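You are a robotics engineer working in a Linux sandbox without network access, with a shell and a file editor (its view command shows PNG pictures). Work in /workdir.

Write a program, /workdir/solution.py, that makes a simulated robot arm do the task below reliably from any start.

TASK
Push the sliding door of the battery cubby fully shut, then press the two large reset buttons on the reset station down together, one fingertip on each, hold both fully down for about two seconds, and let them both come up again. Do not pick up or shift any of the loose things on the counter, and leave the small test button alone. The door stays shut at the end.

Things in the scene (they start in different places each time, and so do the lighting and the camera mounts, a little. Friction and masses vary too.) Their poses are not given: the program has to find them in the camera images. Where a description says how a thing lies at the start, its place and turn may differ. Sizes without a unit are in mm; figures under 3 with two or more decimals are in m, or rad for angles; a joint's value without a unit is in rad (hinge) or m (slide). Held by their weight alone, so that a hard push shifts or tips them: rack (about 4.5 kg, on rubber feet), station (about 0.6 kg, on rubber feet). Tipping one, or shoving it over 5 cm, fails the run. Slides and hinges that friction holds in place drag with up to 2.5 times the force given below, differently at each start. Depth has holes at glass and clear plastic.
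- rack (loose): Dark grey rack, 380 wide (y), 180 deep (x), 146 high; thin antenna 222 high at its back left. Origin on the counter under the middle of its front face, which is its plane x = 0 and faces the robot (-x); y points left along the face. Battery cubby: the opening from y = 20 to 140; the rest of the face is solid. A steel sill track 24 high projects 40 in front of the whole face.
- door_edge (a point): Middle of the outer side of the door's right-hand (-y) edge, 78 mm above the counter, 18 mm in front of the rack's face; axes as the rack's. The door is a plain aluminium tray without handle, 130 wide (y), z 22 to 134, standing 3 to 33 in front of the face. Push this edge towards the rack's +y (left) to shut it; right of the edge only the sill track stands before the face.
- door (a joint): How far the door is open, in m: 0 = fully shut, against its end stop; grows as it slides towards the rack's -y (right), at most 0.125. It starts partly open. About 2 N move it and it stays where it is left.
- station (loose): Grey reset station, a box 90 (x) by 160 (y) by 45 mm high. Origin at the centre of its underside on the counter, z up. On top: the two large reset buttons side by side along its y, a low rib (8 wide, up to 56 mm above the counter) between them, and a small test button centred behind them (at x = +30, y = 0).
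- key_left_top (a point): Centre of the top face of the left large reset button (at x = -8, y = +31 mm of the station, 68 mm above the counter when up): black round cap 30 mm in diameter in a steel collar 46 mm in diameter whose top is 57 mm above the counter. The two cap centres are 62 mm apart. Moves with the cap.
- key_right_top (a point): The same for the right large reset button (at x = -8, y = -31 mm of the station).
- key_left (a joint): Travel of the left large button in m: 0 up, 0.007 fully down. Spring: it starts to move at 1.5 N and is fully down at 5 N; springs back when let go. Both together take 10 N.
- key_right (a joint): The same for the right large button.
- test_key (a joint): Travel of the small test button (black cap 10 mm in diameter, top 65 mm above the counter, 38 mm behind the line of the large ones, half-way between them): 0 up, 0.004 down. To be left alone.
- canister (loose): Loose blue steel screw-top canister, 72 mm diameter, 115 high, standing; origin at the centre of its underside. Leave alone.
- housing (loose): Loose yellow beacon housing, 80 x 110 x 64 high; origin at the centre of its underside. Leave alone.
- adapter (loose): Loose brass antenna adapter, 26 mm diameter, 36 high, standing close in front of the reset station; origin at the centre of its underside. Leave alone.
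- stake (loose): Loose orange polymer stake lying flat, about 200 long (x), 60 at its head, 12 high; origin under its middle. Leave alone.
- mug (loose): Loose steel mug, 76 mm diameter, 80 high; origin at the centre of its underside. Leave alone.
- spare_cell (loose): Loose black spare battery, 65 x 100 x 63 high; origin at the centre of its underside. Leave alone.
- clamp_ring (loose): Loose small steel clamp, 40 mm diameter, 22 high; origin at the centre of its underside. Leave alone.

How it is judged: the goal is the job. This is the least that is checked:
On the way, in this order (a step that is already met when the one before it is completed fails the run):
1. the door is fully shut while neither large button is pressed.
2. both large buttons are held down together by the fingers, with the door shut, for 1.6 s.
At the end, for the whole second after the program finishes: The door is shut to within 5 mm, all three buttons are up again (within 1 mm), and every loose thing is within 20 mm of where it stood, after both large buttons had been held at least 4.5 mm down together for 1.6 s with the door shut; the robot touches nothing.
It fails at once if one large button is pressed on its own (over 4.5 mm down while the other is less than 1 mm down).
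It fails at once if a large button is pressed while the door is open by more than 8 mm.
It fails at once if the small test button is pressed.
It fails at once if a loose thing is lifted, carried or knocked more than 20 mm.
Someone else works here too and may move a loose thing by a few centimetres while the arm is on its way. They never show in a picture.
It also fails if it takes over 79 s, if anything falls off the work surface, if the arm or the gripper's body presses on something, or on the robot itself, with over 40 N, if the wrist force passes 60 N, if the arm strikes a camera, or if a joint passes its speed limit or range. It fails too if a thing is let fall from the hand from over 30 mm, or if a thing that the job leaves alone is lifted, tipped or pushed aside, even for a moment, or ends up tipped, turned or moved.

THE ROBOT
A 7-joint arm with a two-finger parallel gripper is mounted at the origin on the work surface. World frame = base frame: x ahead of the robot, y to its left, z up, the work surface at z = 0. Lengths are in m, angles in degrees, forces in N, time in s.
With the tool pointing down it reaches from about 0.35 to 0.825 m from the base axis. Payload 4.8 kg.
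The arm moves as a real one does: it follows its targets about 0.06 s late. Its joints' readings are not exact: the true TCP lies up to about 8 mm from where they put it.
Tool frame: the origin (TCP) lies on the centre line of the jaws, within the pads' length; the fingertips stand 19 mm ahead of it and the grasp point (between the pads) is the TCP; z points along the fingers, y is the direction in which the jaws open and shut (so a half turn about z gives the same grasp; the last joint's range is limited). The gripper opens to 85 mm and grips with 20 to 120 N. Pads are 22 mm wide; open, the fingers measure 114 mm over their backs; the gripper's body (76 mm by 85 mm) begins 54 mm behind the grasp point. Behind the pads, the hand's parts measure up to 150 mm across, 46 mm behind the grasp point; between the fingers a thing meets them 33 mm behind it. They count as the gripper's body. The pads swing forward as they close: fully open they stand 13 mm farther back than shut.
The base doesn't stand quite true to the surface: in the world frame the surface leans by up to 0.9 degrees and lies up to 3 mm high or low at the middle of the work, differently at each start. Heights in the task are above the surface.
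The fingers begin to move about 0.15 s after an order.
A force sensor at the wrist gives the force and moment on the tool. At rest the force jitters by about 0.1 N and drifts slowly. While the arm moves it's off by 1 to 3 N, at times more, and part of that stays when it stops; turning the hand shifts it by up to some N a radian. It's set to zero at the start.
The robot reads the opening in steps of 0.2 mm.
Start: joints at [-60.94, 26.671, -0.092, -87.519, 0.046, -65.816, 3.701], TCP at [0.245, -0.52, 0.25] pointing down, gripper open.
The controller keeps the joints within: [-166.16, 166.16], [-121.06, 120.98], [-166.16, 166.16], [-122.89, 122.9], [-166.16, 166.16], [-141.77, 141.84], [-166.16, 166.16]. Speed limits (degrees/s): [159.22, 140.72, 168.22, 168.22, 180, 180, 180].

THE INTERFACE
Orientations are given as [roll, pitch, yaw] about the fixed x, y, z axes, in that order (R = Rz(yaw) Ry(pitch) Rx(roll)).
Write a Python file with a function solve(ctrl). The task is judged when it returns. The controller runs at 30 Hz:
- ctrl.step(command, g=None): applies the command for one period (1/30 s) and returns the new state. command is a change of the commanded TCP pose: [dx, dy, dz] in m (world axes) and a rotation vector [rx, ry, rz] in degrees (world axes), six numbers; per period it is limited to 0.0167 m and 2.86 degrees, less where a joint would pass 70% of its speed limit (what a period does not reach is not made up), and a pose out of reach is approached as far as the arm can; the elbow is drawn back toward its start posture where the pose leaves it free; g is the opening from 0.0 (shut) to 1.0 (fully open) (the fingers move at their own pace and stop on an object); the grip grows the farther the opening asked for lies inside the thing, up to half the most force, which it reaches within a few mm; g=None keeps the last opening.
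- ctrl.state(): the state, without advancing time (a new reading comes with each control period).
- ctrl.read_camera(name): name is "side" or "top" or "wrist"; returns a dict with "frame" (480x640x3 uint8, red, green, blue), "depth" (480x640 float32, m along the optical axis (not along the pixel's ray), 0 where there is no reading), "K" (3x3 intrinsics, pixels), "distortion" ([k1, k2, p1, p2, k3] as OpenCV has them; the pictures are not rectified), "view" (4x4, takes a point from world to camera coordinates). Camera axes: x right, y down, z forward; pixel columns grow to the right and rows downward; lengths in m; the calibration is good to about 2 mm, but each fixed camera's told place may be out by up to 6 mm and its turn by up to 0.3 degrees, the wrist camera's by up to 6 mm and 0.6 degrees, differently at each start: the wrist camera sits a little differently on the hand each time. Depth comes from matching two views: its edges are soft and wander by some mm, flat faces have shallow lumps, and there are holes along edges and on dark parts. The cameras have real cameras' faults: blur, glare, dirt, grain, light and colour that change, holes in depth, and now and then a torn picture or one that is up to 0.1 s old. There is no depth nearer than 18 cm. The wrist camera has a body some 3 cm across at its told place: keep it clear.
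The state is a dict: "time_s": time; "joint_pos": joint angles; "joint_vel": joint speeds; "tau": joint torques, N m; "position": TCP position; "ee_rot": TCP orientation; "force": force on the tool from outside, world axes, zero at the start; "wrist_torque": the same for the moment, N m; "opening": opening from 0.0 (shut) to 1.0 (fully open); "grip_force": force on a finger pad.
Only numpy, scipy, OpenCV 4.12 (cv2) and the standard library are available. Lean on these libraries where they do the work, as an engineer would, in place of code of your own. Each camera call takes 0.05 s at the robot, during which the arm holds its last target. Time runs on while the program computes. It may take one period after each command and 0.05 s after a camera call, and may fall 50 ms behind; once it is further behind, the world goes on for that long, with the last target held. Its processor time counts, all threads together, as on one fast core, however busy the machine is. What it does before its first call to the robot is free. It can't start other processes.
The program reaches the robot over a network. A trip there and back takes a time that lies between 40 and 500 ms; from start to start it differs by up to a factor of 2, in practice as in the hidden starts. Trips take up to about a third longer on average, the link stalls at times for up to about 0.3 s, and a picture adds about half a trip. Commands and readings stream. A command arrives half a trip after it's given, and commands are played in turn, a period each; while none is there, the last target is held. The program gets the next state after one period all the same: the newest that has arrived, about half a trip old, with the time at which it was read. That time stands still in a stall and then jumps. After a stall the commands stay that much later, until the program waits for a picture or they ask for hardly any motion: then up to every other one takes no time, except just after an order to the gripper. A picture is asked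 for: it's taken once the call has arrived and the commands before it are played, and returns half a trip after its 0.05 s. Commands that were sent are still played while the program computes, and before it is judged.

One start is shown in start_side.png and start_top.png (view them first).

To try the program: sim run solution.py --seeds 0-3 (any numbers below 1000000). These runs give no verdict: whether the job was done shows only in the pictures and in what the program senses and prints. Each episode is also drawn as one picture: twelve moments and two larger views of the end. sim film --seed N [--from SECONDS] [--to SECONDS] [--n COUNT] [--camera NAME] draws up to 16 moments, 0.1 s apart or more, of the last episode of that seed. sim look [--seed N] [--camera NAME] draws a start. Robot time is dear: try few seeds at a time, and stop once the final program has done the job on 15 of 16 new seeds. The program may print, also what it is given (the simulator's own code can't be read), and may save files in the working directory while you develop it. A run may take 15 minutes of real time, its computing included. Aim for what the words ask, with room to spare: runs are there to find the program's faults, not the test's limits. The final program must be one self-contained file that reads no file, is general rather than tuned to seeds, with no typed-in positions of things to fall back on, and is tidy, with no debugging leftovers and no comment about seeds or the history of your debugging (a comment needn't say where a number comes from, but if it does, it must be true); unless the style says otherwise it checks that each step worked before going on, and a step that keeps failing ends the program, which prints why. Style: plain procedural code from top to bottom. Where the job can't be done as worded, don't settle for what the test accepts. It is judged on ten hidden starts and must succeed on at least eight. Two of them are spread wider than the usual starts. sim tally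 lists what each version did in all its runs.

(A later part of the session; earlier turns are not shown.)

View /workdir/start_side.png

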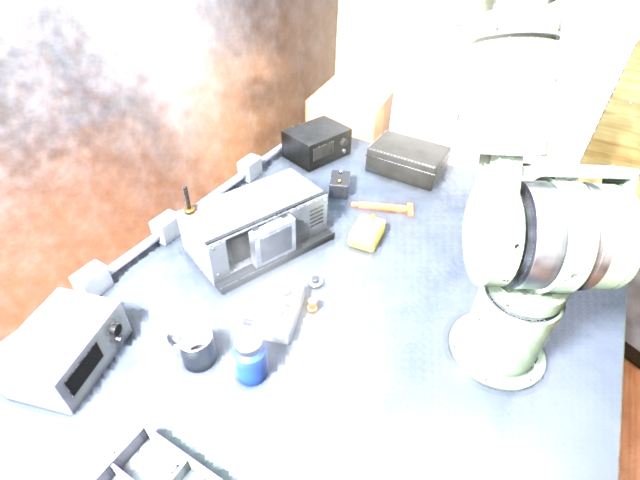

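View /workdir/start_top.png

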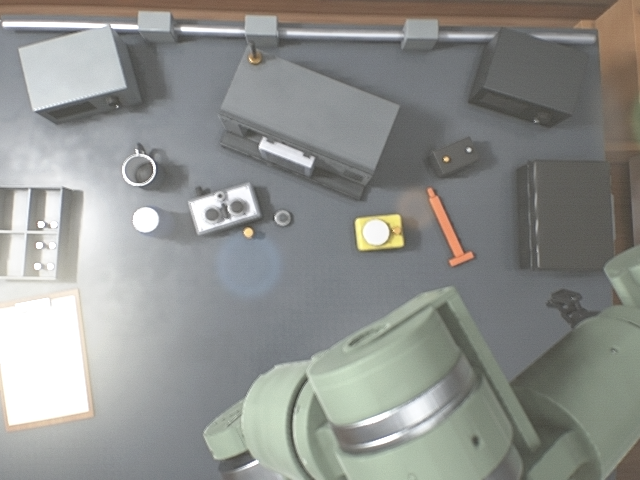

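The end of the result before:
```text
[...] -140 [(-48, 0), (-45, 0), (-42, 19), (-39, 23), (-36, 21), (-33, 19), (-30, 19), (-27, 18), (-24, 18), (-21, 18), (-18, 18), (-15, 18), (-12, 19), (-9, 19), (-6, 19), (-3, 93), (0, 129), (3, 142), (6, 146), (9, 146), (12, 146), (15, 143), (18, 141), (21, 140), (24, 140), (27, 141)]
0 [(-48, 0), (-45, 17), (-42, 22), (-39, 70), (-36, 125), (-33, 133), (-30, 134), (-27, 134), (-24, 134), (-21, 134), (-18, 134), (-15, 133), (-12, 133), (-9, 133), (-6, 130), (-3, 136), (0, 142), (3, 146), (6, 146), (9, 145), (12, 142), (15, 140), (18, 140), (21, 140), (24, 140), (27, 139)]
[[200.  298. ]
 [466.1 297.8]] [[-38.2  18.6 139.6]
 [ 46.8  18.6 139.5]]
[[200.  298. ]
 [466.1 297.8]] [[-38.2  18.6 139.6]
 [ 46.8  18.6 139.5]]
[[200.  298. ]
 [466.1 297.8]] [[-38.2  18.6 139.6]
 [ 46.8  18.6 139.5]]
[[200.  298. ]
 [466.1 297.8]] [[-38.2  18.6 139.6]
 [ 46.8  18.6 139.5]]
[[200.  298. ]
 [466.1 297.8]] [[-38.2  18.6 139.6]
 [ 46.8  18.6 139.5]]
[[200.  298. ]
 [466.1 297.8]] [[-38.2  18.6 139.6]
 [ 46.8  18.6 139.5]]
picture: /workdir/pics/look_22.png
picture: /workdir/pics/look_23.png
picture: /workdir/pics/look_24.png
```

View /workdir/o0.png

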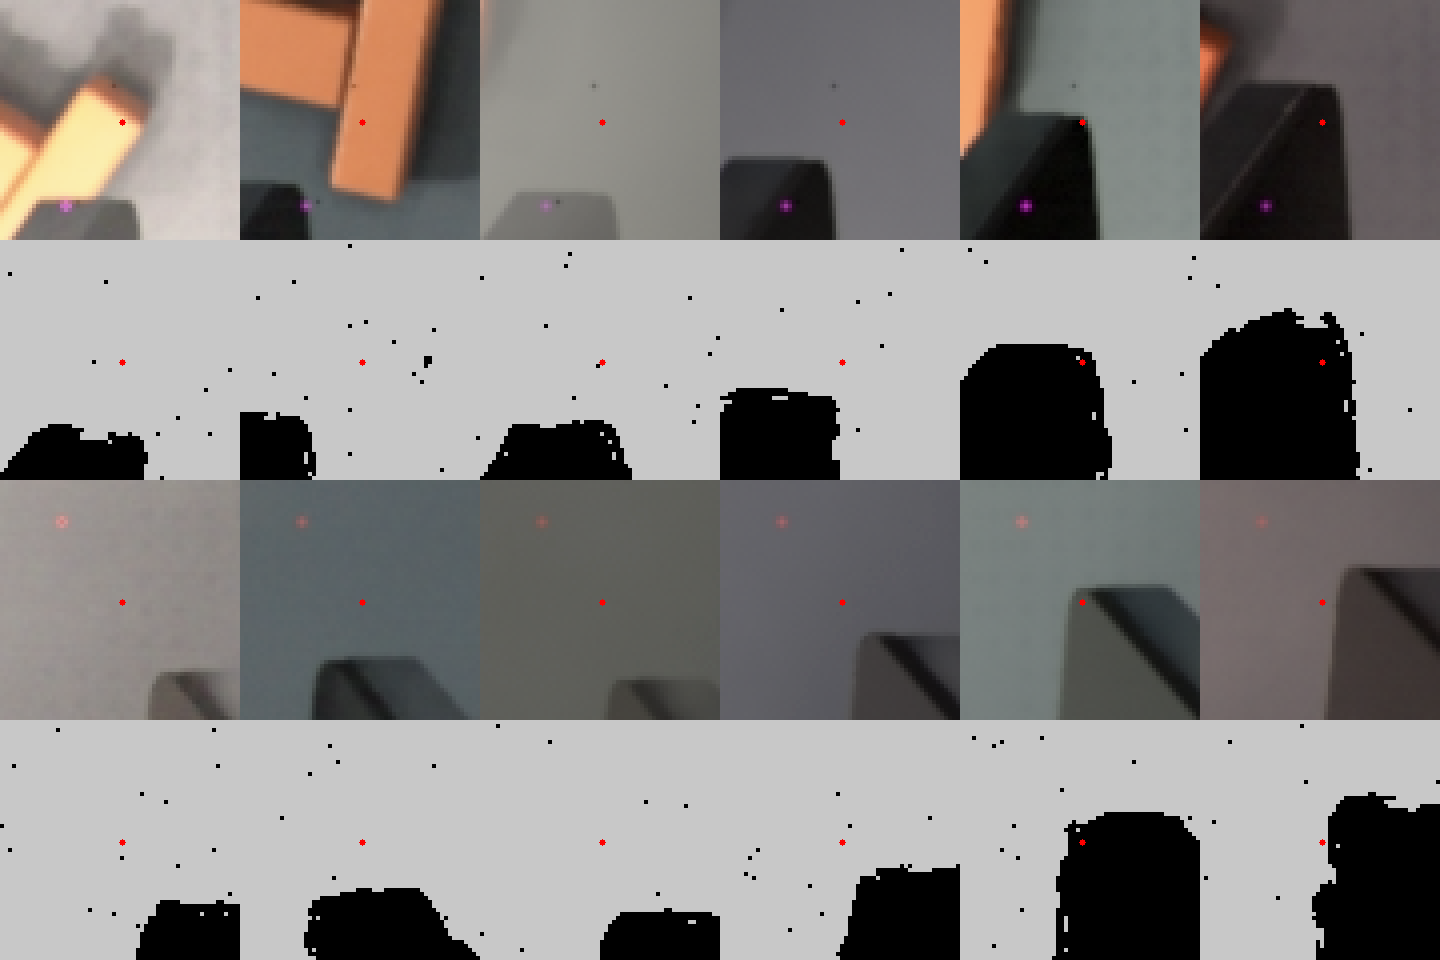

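```bash
cd /workdir; python3 -c "
import cv2,numpy as np
a=[cv2.imread(f'pics/look_{i}.png') for i in range(1,25)];print(a[0].shape)
a=[x[0:300,50:530] for x in a]
cv2.imwrite('o0.png',np.vstack([np.hstack(a[i:i+4]) for i in range(0,24,4)]))"
```

View /workdir/o0.png

```text
(480, 640, 3)
```

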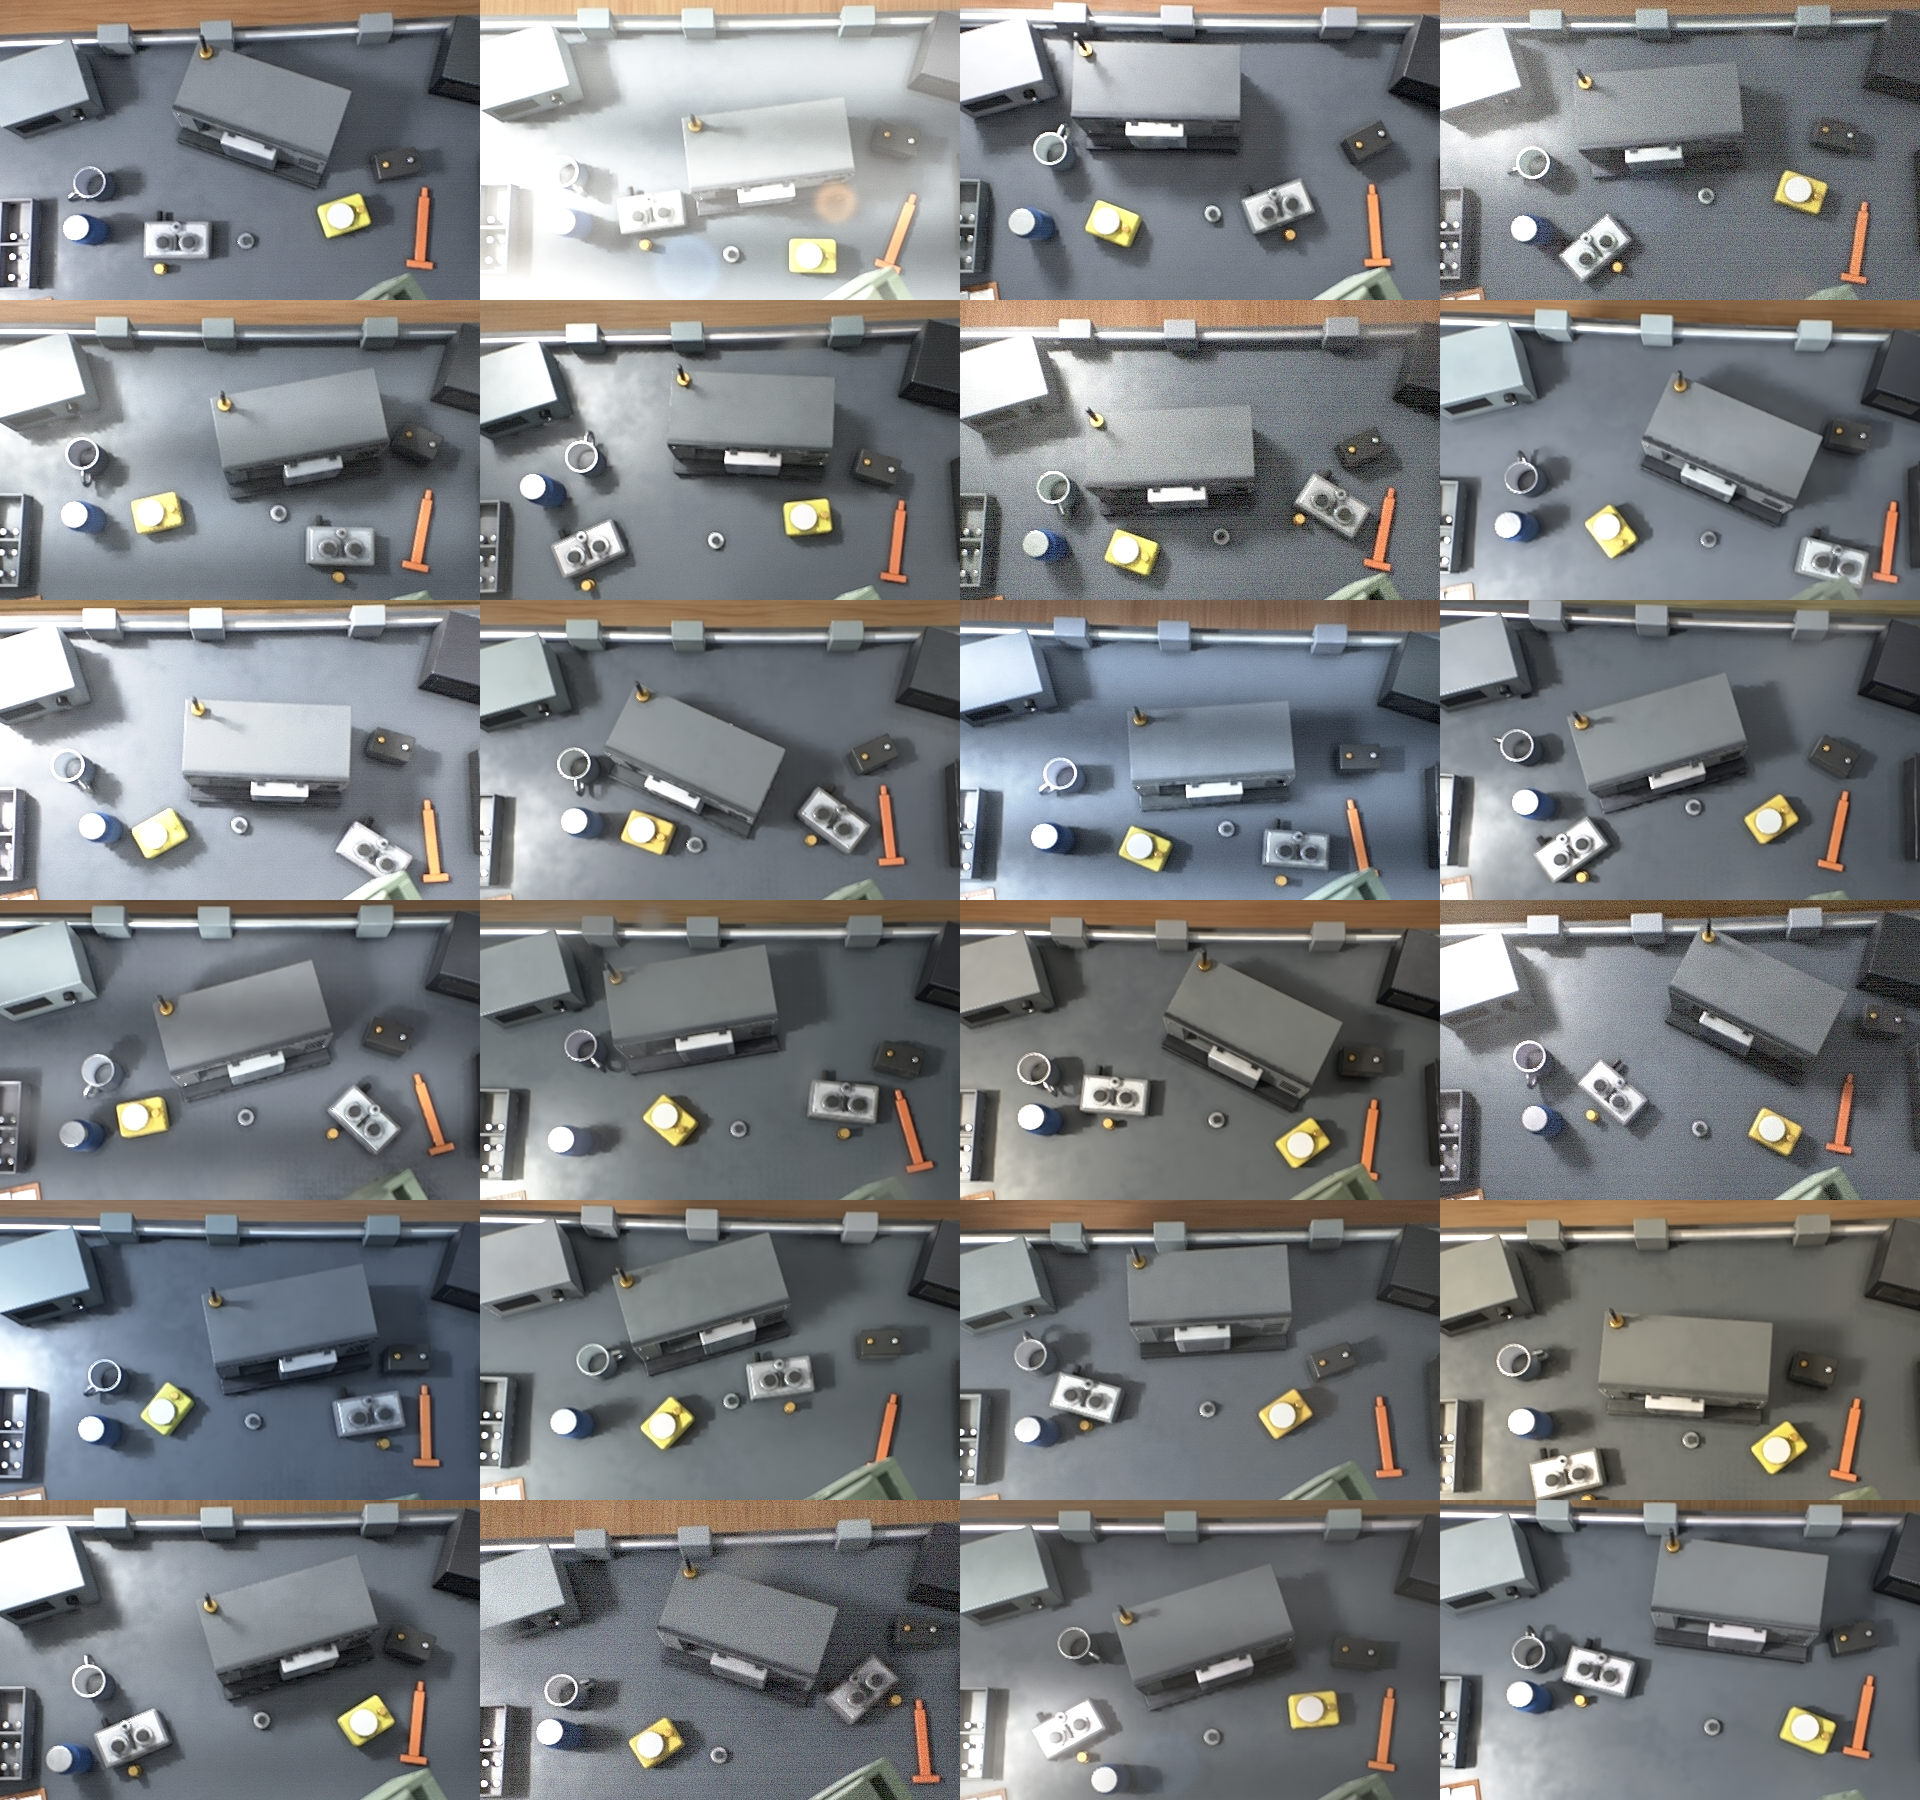

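```bash
cd /workdir; cat > solution.py <<'E'
"""Shut the battery cubby's sliding door, then hold both reset buttons down together.

The fixed cameras place the rack and the station roughly. The wrist camera, calibrated on the
fingertips, measures each again just before it is touched, and the end stops are found by force.
Lengths are in m, forces in N, and poses are 4x4 matrices in the world frame.
"""
import cv2
import numpy as np
from scipy import ndimage, optimize, stats
from scipy.spatial.transform import Rotation

RATE = 30                   # control periods per second
TRIES = 3                   # attempts at a step
LOOKS = 5                   # pictures allowed for one measurement

# Hand
JAW_SPAN = 0.085
PAD_WIDTH = 0.022
FINGER_THICKNESS = 0.007
TIP_SHUT = 0.019            # fingertips ahead of the TCP: jaws shut,
TIP_KEYS = 0.015            # spread to the two buttons,
TIP_OPEN = 0.006            # and fully open
DOWN = np.diag([1.0, -1.0, -1.0, 1.0])      # fingers down, jaws along y, camera towards +x

# Rack
RACK_WIDTH = 0.380
RACK_DEPTH = 0.180
LID_HEIGHT = 0.140          # the flat top behind the door's rail
DOOR_WIDTH = 0.130
DOOR_TOP = 0.134
CUBBY_Y = 0.080
PUSH_X = -0.024             # the TCP's line in front of the face
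PUSH_OVERLAP = 0.020        # fingertips below the door's top
PUSH_GAP = 0.020            # between finger and door on the way down
SHUT_TOLERANCE = 0.004
DOOR_STOP_FORCE = 9.0

# Station
PLATE_HEIGHT = 0.045
KEY_X, KEY_Y, KEY_TOP = -0.008, 0.031, 0.068
KEY_TRAVEL = 0.007
KEY_TOUCH_FORCE = 2.5
KEY_STOP_FORCE = 15.0
HOLD_TIME = 2.0

# TCP heights above the counter
OVERVIEW_HEIGHT = 0.33
TRAVEL_HEIGHT = 0.22
KEY_LOOK_HEIGHT = 0.135


# ---------------------------------------------------------------- geometry

def pose(x=0.0, y=0.0, z=0.0, roll=0.0, pitch=0.0, yaw=0.0):
    matrix = np.eye(4)
    matrix[:3, :3] = Rotation.from_euler("xyz", [roll, pitch, yaw]).as_matrix()
    matrix[:3, 3] = x, y, z
    return matrix


def tcp_pose(state):
    return pose(*state["position"], *np.radians(state["ee_rot"]))


def in_frame(frame, points):
    return (points - frame[:3, 3]) @ frame[:3, :3]


def level(frame, points, height):
    """Lift and lean the frame so that a flat face (points in that frame) lies at this height."""
    points = points[::1 + len(points) // 5000]
    design = np.column_stack([points[:, :2], np.ones(len(points))])
    fit = optimize.least_squares(lambda plane: design @ plane - points[:, 2],
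                                 [0, 0, np.median(points[:, 2])], jac=lambda plane: design,
                                 loss="cauchy", f_scale=0.002)
    slope_x, slope_y, z = fit.x
    return frame @ pose(z=z, roll=slope_y, pitch=-slope_x) @ pose(z=-height)


# ---------------------------------------------------------------- seeing

def pixel_rays(shot, pixels):
    pixels = np.asarray(pixels, np.float32).reshape(-1, 1, 2)
    rays = cv2.undistortPoints(pixels, shot["K"], np.asarray(shot["distortion"]))[:, 0]
    return np.column_stack([rays, np.ones(len(rays))])


def read_points(ctrl, camera, mount_error=0.0):
    """World points of one depth picture, without the stray ones that fringe large holes."""
    for _ in range(LOOKS):
        shot = ctrl.read_camera(camera)
        holes = np.uint8(shot["depth"] <= 0)
        kernel = np.ones((9, 9), np.uint8)
        fringe = cv2.dilate(cv2.morphologyEx(holes, cv2.MORPH_OPEN, kernel), kernel)
        rows, cols = np.nonzero((holes | fringe) == 0)
        if len(rows) > 0.1 * holes.size:
            rays = pixel_rays(shot, np.column_stack([cols, rows]))
            return in_frame(shot["view"], rays * shot["depth"][rows, cols, None] + mount_error)
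    raise RuntimeError(f"the {camera} camera gives no depth")


def calibrate_wrist(ctrl):
    """The wrist camera's mounting error, in its own axes, from the open fingertips' corners.

    The fingers are too near for depth, so they show as a silhouette in any light.
    """
    corners = np.array([[PAD_WIDTH / 2, side * JAW_SPAN / 2, TIP_OPEN, 1] for side in (-1, 1)])
    half, search, bleed = 16, 36, 2     # pixels; the silhouette bleeds past the finger's edge
    left_tip = np.zeros((2 * half, 2 * half), np.float32)
    left_tip[half - bleed:, :half + bleed] = 1
    errors = []
    for _ in range(2 * LOOKS):
        shot = ctrl.read_camera("wrist")
        told = (corners @ (shot["view"] @ tcp_pose(ctrl.state())).T)[:, :3]
        holes = np.float32(shot["depth"] <= 0)
        pixels = []
        for corner, template in zip(told, (left_tip, cv2.flip(left_tip, 1))):
            u, v = np.rint(shot["K"] @ corner / corner[2]).astype(int)[:2]
            reach = search + half
            window = holes[v - reach:v + reach, u - reach:u + reach]
            du, dv = cv2.minMaxLoc(cv2.matchTemplate(window, template, cv2.TM_SQDIFF))[2]
            pixels.append([u + du - search - 0.5, v + dv - search - 0.5])
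        rays = pixel_rays(shot, pixels)
        seen = rays * JAW_SPAN / np.linalg.norm(rays[1] - rays[0])
        if np.linalg.norm(told - seen, axis=1).max() < 0.013:
            errors.append((told - seen).mean(axis=0))
        if len(errors) == 3:
            return np.median(errors, axis=0)
    raise RuntimeError("the wrist camera does not see the fingertips where they should be")


def rack_heights(x, y):
    """The rack and a strip of counter around it, from above; NaN where anything may stand."""
    h = np.full(x.shape, np.nan)
    h[(x > -0.06) & (x < RACK_DEPTH + 0.02) & (abs(y) < RACK_WIDTH / 2 + 0.02)] = 0
    h[(x > -0.04) & (x < 0)] = np.nan
    h[(x >= 0) & (x < RACK_DEPTH) & (abs(y) < RACK_WIDTH / 2)] = LID_HEIGHT
    return h


def station_heights(x, y):
    """The same for the station: counter, box, collars and caps."""
    h = np.full(x.shape, np.nan)
    h[(abs(x) < 0.060) & (abs(y) < 0.095)] = 0
    h[(abs(x) < 0.045) & (abs(y) < 0.080)] = PLATE_HEIGHT
    from_key = np.hypot(x - KEY_X, abs(y) - KEY_Y)
    h[from_key < 0.023] = 0.057
    h[from_key < 0.015] = KEY_TOP
    return h


def find_shape(clouds, frame, reach, heights, radius, max_turn):
    """Best pose of a height model within reach of the frame's origin, or None if it fits badly.

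    Later clouds only fill in what the earlier ones do not see.
    """
    cell = 0.005
    middle = round(reach / cell)
    grid = np.full((2 * middle + 1,) * 2, -np.inf)
    for cloud in clouds:
        points = in_frame(frame, cloud)
        points = points[(abs(points[:, :2]).max(axis=1) < reach) & (points[:, 2] < 0.18)]
        cells = np.rint(points[:, :2] / cell).astype(int) + middle
        layer = np.full_like(grid, -np.inf)
        np.maximum.at(layer, tuple(cells.T), points[:, 2])
        grid = np.where(np.isfinite(grid), grid, layer)

    n = round(radius / cell)
    x, y = np.mgrid[-n:n + 1, -n:n + 1] * cell
    best_score, best = 0.3, None
    for yaw in np.radians(np.arange(-max_turn, max_turn + 1, 5)):
        model = heights(x * np.cos(yaw) + y * np.sin(yaw), y * np.cos(yaw) - x * np.sin(yaw))
        known = model[np.isfinite(model)]
        score = 0
        for h in np.unique(known):
            agrees = np.maximum(1 - ((grid - h) / 0.015) ** 2, -1) * np.isfinite(grid)
            score += cv2.filter2D(np.float32(agrees), -1, np.float32(model == h) / len(known),
                                  borderType=cv2.BORDER_CONSTANT)
        if score.max() > best_score:
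            place = (np.array(ndimage.maximum_position(score)) - middle) * cell
            best_score, best = score.max(), frame @ pose(*place, yaw=yaw)
    return best


def survey(ctrl):
    """Rough poses of the rack and the station, searched for all over the space before the arm."""
    reach = 0.55
    for _ in range(TRIES):
        clouds = [read_points(ctrl, camera) for camera in ("top", "side")]
        counter = level(np.eye(4), clouds[0][abs(clouds[0][:, 2]) < 0.03], 0) @ pose(x=reach)
        rack = find_shape(clouds, counter, reach, rack_heights, 0.29, 60)
        station = find_shape(clouds, counter, reach, station_heights, 0.115, 90)
        if rack is not None and station is not None:
            return rack, station
    raise RuntimeError(f"the fixed cameras do not show the {'rack' if rack is None else 'station'}")


def span(values):
    """The two ends of the longest unbroken run of values."""
    values = np.sort(values)
    run = max(np.split(values, np.nonzero(np.diff(values) > 0.015)[0] + 1), key=len)
    return np.percentile(run, [0.3, 99.7])


def measure_rack(cloud, rack):
    """Fit the rack's pose to its lid and front edge, which leaves its y as it was.

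    Returns the pose and the y spans of the lid and the door in it, or None.
    """
    points = in_frame(rack, cloud)
    x, y, z = points.T
    lid = (x > 0.02) & (x < 0.12) & (abs(y) < 0.16) & (abs(z - LID_HEIGHT) < 0.02)
    if lid.sum() < 1000:
        return None
    rack = level(rack, points[lid], LID_HEIGHT)

    x, y, z = in_frame(rack, cloud).T
    top = (abs(x) < 0.10) & (abs(y) < 0.15) & (abs(z - LID_HEIGHT - 0.004) < 0.006)
    front, bins, _ = stats.binned_statistic(y[top], x[top], lambda v: np.percentile(v, 1), bins=30)
    seen = np.isfinite(front)
    slope, offset = stats.siegelslopes(front[seen], (bins[1:] + bins[:-1])[seen] / 2)
    rack = rack @ pose(x=offset, yaw=-np.arctan(slope))

    x, y, z = in_frame(rack, cloud).T
    lid = (x > 0.015) & (x < 0.06) & (abs(z - LID_HEIGHT) < 0.004)
    door = (x > -0.028) & (x < -0.012) & (abs(z - DOOR_TOP) < 0.004)
    if min(lid.sum(), door.sum()) < 200:
        return None
    return rack, span(y[lid]), span(y[door])


def measure_station(cloud, station):
    """The station's pose from a near view, or None if it is not close to where it was."""
    station = find_shape([cloud], station, 0.2, station_heights, 0.115, 30)
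    if station is None:
        return None
    points = in_frame(station, cloud)
    model = station_heights(points[:, 0], points[:, 1])
    station = level(station, points[model == PLATE_HEIGHT], PLATE_HEIGHT)
    points = in_frame(station, cloud[np.isfinite(model)][::4])

    def shifted(shift):
        return pose(shift[0], shift[1], yaw=shift[2])

    def misfit(shift):
        x, y, z = in_frame(shifted(shift), points).T
        return np.minimum(abs(z - np.nan_to_num(station_heights(x, y))), 0.012).mean()

    simplex = np.vstack([np.zeros(3), np.diag([0.004, 0.004, 0.06])])
    fit = optimize.minimize(misfit, simplex[0], method="Nelder-Mead",
                            options={"initial_simplex": simplex, "xatol": 5e-4, "maxfev": 120})
    return station @ shifted(fit.x) if fit.fun < 0.004 else None


# ---------------------------------------------------------------- moving

def settle(ctrl, readings=12):
    """Hold the target until the arm is seen at rest; returns the TCP pose and the mean force."""
    fresh = [ctrl.state()]
    for _ in range(3 * RATE):
        state = ctrl.step(np.zeros(6))
        if state["time_s"] > fresh[-1]["time_s"]:
            fresh.append(state)
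        if len(fresh) > readings and np.linalg.norm(state["position"] - fresh[-5]["position"]) < 2e-4:
            break
    return tcp_pose(fresh[-1]), np.mean([s["force"] for s in fresh[-4:]], axis=0)


def move_to(ctrl, target, speed=0.2, tolerance=0.006):
    """Move through free space in a straight line, then make up what the arm fell short by."""
    here = tcp_pose(ctrl.state())
    for _ in range(TRIES):
        shift = target[:3, 3] - here[:3, 3]
        turn = Rotation.from_matrix(target[:3, :3] @ here[:3, :3].T).as_rotvec(degrees=True)
        duration = max(np.linalg.norm(shift) / speed, np.linalg.norm(turn) / 40) + 0.25
        progress = (1 - np.cos(np.linspace(0, np.pi, round(duration * RATE)))) / 2
        for share in np.diff(progress):
            ctrl.step(np.r_[shift, turn] * share)
        here, _ = settle(ctrl)
        miss = np.linalg.norm(target[:3, 3] - here[:3, 3])
        if miss < tolerance:
            return
    if miss > tolerance + 0.004:
        raise RuntimeError(f"the arm stays {miss * 1000:.0f} mm short of {target[:3, 3].round(3)}")


def push(ctrl, direction, distance, speed, limit, tare):
    """Advance until the force against the motion passes the limit; says whether it did."""
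    for _ in range(round(distance / speed * RATE)):
        state = ctrl.step(np.r_[direction * speed / RATE, 0, 0, 0])
        if (tare - state["force"]) @ direction > limit:
            return True
    return False


def back_off(ctrl, shift):
    for _ in range(RATE // 2):
        ctrl.step(np.r_[shift / (RATE // 2), 0, 0, 0])
    settle(ctrl)


def set_jaws(ctrl, opening):
    for _ in range(3 * RATE):
        if abs(ctrl.step(np.zeros(6), opening)["opening"] - opening) < 0.02:
            return
    raise RuntimeError("the gripper does not reach the opening asked for")


# ---------------------------------------------------------------- the door

def inspect_door(ctrl, rack, mount_error):
    """Look at the rack's whole front; returns the rack's pose and how far the door is open."""
    for look in range(LOOKS):
        move_to(ctrl, rack @ pose(-0.05, 0, OVERVIEW_HEIGHT + 0.01 * look) @ DOWN, tolerance=0.015)
        found = measure_rack(read_points(ctrl, "wrist", mount_error), rack)
        if found is None:
            continue
        rack, lid, door = found
        rack = rack @ pose(y=lid.mean())
        if abs(np.ptp(lid) - RACK_WIDTH) < 0.008 and abs(np.ptp(door) - DOOR_WIDTH) < 0.006:
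            return rack, CUBBY_Y - (door.mean() - lid.mean())
    raise RuntimeError("the wrist camera cannot make out the rack and its door")


def push_door(ctrl, rack, opening, mount_error):
    """Push the door to its stop with the side of the shut fingers; returns what went wrong."""
    edge = CUBBY_Y - DOOR_WIDTH / 2 - opening
    standoff = FINGER_THICKNESS + PUSH_GAP
    move_to(ctrl, rack @ pose(PUSH_X - 0.01, edge - standoff, TRAVEL_HEIGHT) @ DOWN)
    found = measure_rack(read_points(ctrl, "wrist", mount_error), rack)
    if found is None:
        return "the door's edge is not in view"
    near_rack, _, door = found
    start = near_rack @ pose(PUSH_X, door[0] - standoff, DOOR_TOP + TIP_SHUT)
    if np.linalg.norm(in_frame(rack, start[:3, 3])[:2] - [PUSH_X, edge - standoff]) > 0.008:
        return "the rack has moved"
    left, up = start[:3, 1], start[:3, 2]

    clearance = 0.025
    move_to(ctrl, start @ pose(z=clearance) @ DOWN, speed=0.1, tolerance=0.003)
    _, tare = settle(ctrl)
    if push(ctrl, -up, clearance + PUSH_OVERLAP, 0.025, 6.0, tare):
        back_off(ctrl, 0.05 * up)
        return "the fingers met something on the way down beside the door"

    _, tare = settle(ctrl)
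    slow_zone = 0.008
    stopped = (push(ctrl, left, PUSH_GAP + opening - slow_zone, 0.025, DOOR_STOP_FORCE + 3, tare)
               or push(ctrl, left, 3 * slow_zone, 0.004, DOOR_STOP_FORCE, tare))
    settle(ctrl)
    back_off(ctrl, -0.015 * left)
    back_off(ctrl, 0.06 * up)
    return None if stopped else "the door's end stop was not felt"


def shut_door(ctrl, rack, mount_error):
    set_jaws(ctrl, 0.0)
    rack, opening = inspect_door(ctrl, rack, mount_error)
    for _ in range(TRIES):
        fault = push_door(ctrl, rack, opening, mount_error)
        rack, opening = inspect_door(ctrl, rack, mount_error)
        if fault is None and opening < SHUT_TOLERANCE:
            print(f"Door against its stop (the camera reads {opening * 1000:.1f} mm open).")
            return
        print(f"Door {opening * 1000:.0f} mm open: {fault or 'it stopped early'}.")
    raise RuntimeError("the door does not shut, so the buttons were left alone")


# ---------------------------------------------------------------- the buttons

def hover_over_keys(ctrl, station, mount_error):
    """Follow the station until it is seen right under the hand; returns its pose."""
    height = TRAVEL_HEIGHT
    for _ in range(LOOKS + 1):
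        move_to(ctrl, station @ pose(KEY_X, 0, height) @ DOWN)
        seen = measure_station(read_points(ctrl, "wrist", mount_error), station)
        if seen is None:
            height = TRAVEL_HEIGHT
        elif height == KEY_LOOK_HEIGHT and np.linalg.norm(seen[:3, 3] - station[:3, 3]) < 0.005:
            return seen
        else:
            station, height = seen, KEY_LOOK_HEIGHT
    raise RuntimeError("the wrist camera cannot make out the reset station")


def hold_keys(ctrl, station):
    """Press both buttons to their stops and hold them there; returns what went wrong."""
    down = -station[:3, 2]
    clearance = 0.010
    move_to(ctrl, station @ pose(KEY_X, 0, KEY_TOP + TIP_KEYS + clearance) @ DOWN,
            speed=0.06, tolerance=0.002)
    _, tare = settle(ctrl)
    if not push(ctrl, down, 2 * clearance, 0.005, KEY_TOUCH_FORCE, tare):
        return "the buttons were not felt"
    touch, _ = settle(ctrl)
    if not push(ctrl, down, 2.5 * KEY_TRAVEL, 0.005, KEY_STOP_FORCE, tare):
        return "the buttons' stops were not felt"
    for _ in range(round(HOLD_TIME * RATE)):
        ctrl.step(np.zeros(6))
    return None


def press_buttons(ctrl, station, mount_error):
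    set_jaws(ctrl, (2 * KEY_Y - FINGER_THICKNESS) / JAW_SPAN)
    for _ in range(TRIES):
        station = hover_over_keys(ctrl, station, mount_error)
        fault = hold_keys(ctrl, station)
        back_off(ctrl, 0.025 * station[:3, 2])
        move_to(ctrl, station @ pose(KEY_X, 0, KEY_LOOK_HEIGHT + 0.02) @ DOWN)
        read_points(ctrl, "wrist", mount_error)
        if fault is None:
            return station
        print(f"Press given up: {fault}.")
    raise RuntimeError("the two buttons could not be held down together")


# ---------------------------------------------------------------- the job

def solve(ctrl):
    cv2.setNumThreads(1)
    try:
        mount_error = calibrate_wrist(ctrl)
        rack, station = survey(ctrl)
        shut_door(ctrl, rack, mount_error)
        press_buttons(ctrl, station, mount_error)
        print("Done.")
    except RuntimeError as reason:
        print(f"Stopped: {reason}.")
E
cat > harness.txt <<'E'

import pickle as _pk
_solve=solve
class _Rec:
    def __init__(s,c): s.c=c;s.log=[];s.shots=[];s.cmd=np.zeros(3);s.ev=[]
    def state(s): return s.c.state()
    def step(s,a,g=None):
        st=s.c.step(a,g);s.cmd=s.cmd+np.asarray(a)[:3];s.log.append((s.cmd,st));return st
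    def read_camera(s,n):
        r=s.c.read_camera(n);s.shots.append((n,r,s.c.state()));return r
def _f(v):
    if isinstance(v,tuple): return ' '.join(_f(x) for x in v)
    if isinstance(v,np.ndarray) and v.shape==(4,4): return '%s%s'%((v[:3,3]*1000).round(1),Rotation.from_matrix(v[:3,:3]).as_euler('xyz',degrees=True).round(1))
    if isinstance(v,(np.ndarray,float)): return str(np.round(v*1000,1))
    return str(v)
def solve(ctrl):
    np.set_printoptions(suppress=True)
    r=_Rec(ctrl)
    def wrap(n,show):
        f=globals()[n]
        def w(*a,**k):
            i=len(r.log);o=f(*a,**k);r.ev.append((n,i,len(r.log),[x for x in a[1:]],o,len(r.shots)))
            if show: print('  %.1f'%ctrl.state()['time_s'],n,_f(o))
            return o
        globals()[n]=w
    for n in 'calibrate_wrist survey measure_rack measure_station'.split(): wrap(n,_VERB)
    for n in 'push push_door hold_keys inspect_door'.split(): wrap(n,False)
    try: _solve(r)
    finally: _pk.dump({'log':r.log,'shots':r.shots,'ev':r.ev},open('/workdir/data/r%d.pkl'%_SEED,'wb'))
E
cat > go.sh <<'E'
#!/bin/bash
mkdir -p dev
for s in "$@"; do (cat ${SRC:-solution.py}; echo "_SEED=$s;_VERB=${V:-1}"; cat harness.txt) > dev/d$s.py; sim run dev/d$s.py --seeds $s | grep -v -e '^1 run' -e 'printed:'; done
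E
chmod +x go.sh; time ./go.sh 0 18
```

```text
seed 0: ran (47.34 s, 1.18 s of it while the program computed)
  peaks (forces smoothed over 0.04 s; joint_speed as a share of its limit): {'wrist_N': 33.67, 'joint_speed': 0.24}
      0.7 calibrate_wrist [-1.4 -5.4  2.1]
      1.8 survey [630.   85.    3.5][  0.4   0.3 -15. ] [495.  120.    4.2][ 0.5  0.1 10. ]
      7.7 measure_rack [628.7  86.5  -2.1][  0.9   0.6 -12.8] [-183.9  187.9] [-85.1  41.1]
      9.2 measure_rack [628.9  88.4  -2.2][  0.9   0.6 -12.7] [-186.3  185.2] [-86.4  38.6]
      11.3 measure_rack [628.8  87.9  -2.1][  0.9   0.6 -12.8] [-185.6  186.2] [-86.6  38.8]
      12.9 measure_rack [629.1  88.2  -2.2][  0.9   0.6 -12.5] [-186.2  185.9] [-86.   38.9]
      14.8 measure_rack [627.1  88.5  -1.2][  0.9   0.7 -12.2] [-189.3   31.5] [-89.9  37. ]
      29.3 measure_rack [629.   88.   -2.2][  0.9   0.6 -12.5] [-186.8  185.5] [ 15.  141.4]
    Door against its stop (the camera reads 1.2 mm open).
      32.9 measure_station [492.8 123.1   0.2][0.8 0.7 6.2]
      35.4 measure_station [492.8 122.3   0.2][1.  0.6 6. ]
    Done.
seed 0 drawn, picture: /workdir/pics/film_11_0.png
seed 18: ran (44.78 s, 1.12 s of it while the program computed)
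  peaks (forces smoothed over 0.04 s; joint_speed as a share of its limit): {'wrist_N': 57.83, 'joint_speed': 0.17}
      0.9 calibrate_wrist [-0.8 -6.6  3.6]
      2.1 survey [525.  -30.   -2.3][ 0.3 -0.7 -5. ] [ 355.  -300.    -5.6][  0.6  -0.4 -35. ]
      7.5 measure_rack [527.9 -30.5  -2.6][ 0.2 -0.3 -3.5] [-191.4  182.3] [-100.3   24.9]
      10.1 measure_rack [526.8 -34.9  -2.4][ 0.2 -0.2 -2.8] [-187.9   22. ] [-97.2  30.4]
      25.0 measure_rack [527.3 -35.2  -2.6][ 0.2 -0.3 -3.1] [-186.8  187. ] [ 16.2 143.2]
    Door against its stop (the camera reads 0.4 mm open).
      29.3 measure_station [ 354.9 -299.6   -3.8][  0.5   0.  -33.7]
      31.1 measure_station [ 354.6 -299.1   -3.5][  0.6   0.1 -33.5]
    Done.
seed 18 drawn, picture: /workdir/pics/film_12_18.png

real	1m16.541s
user	0m0.053s
sys	0m0.028s
```

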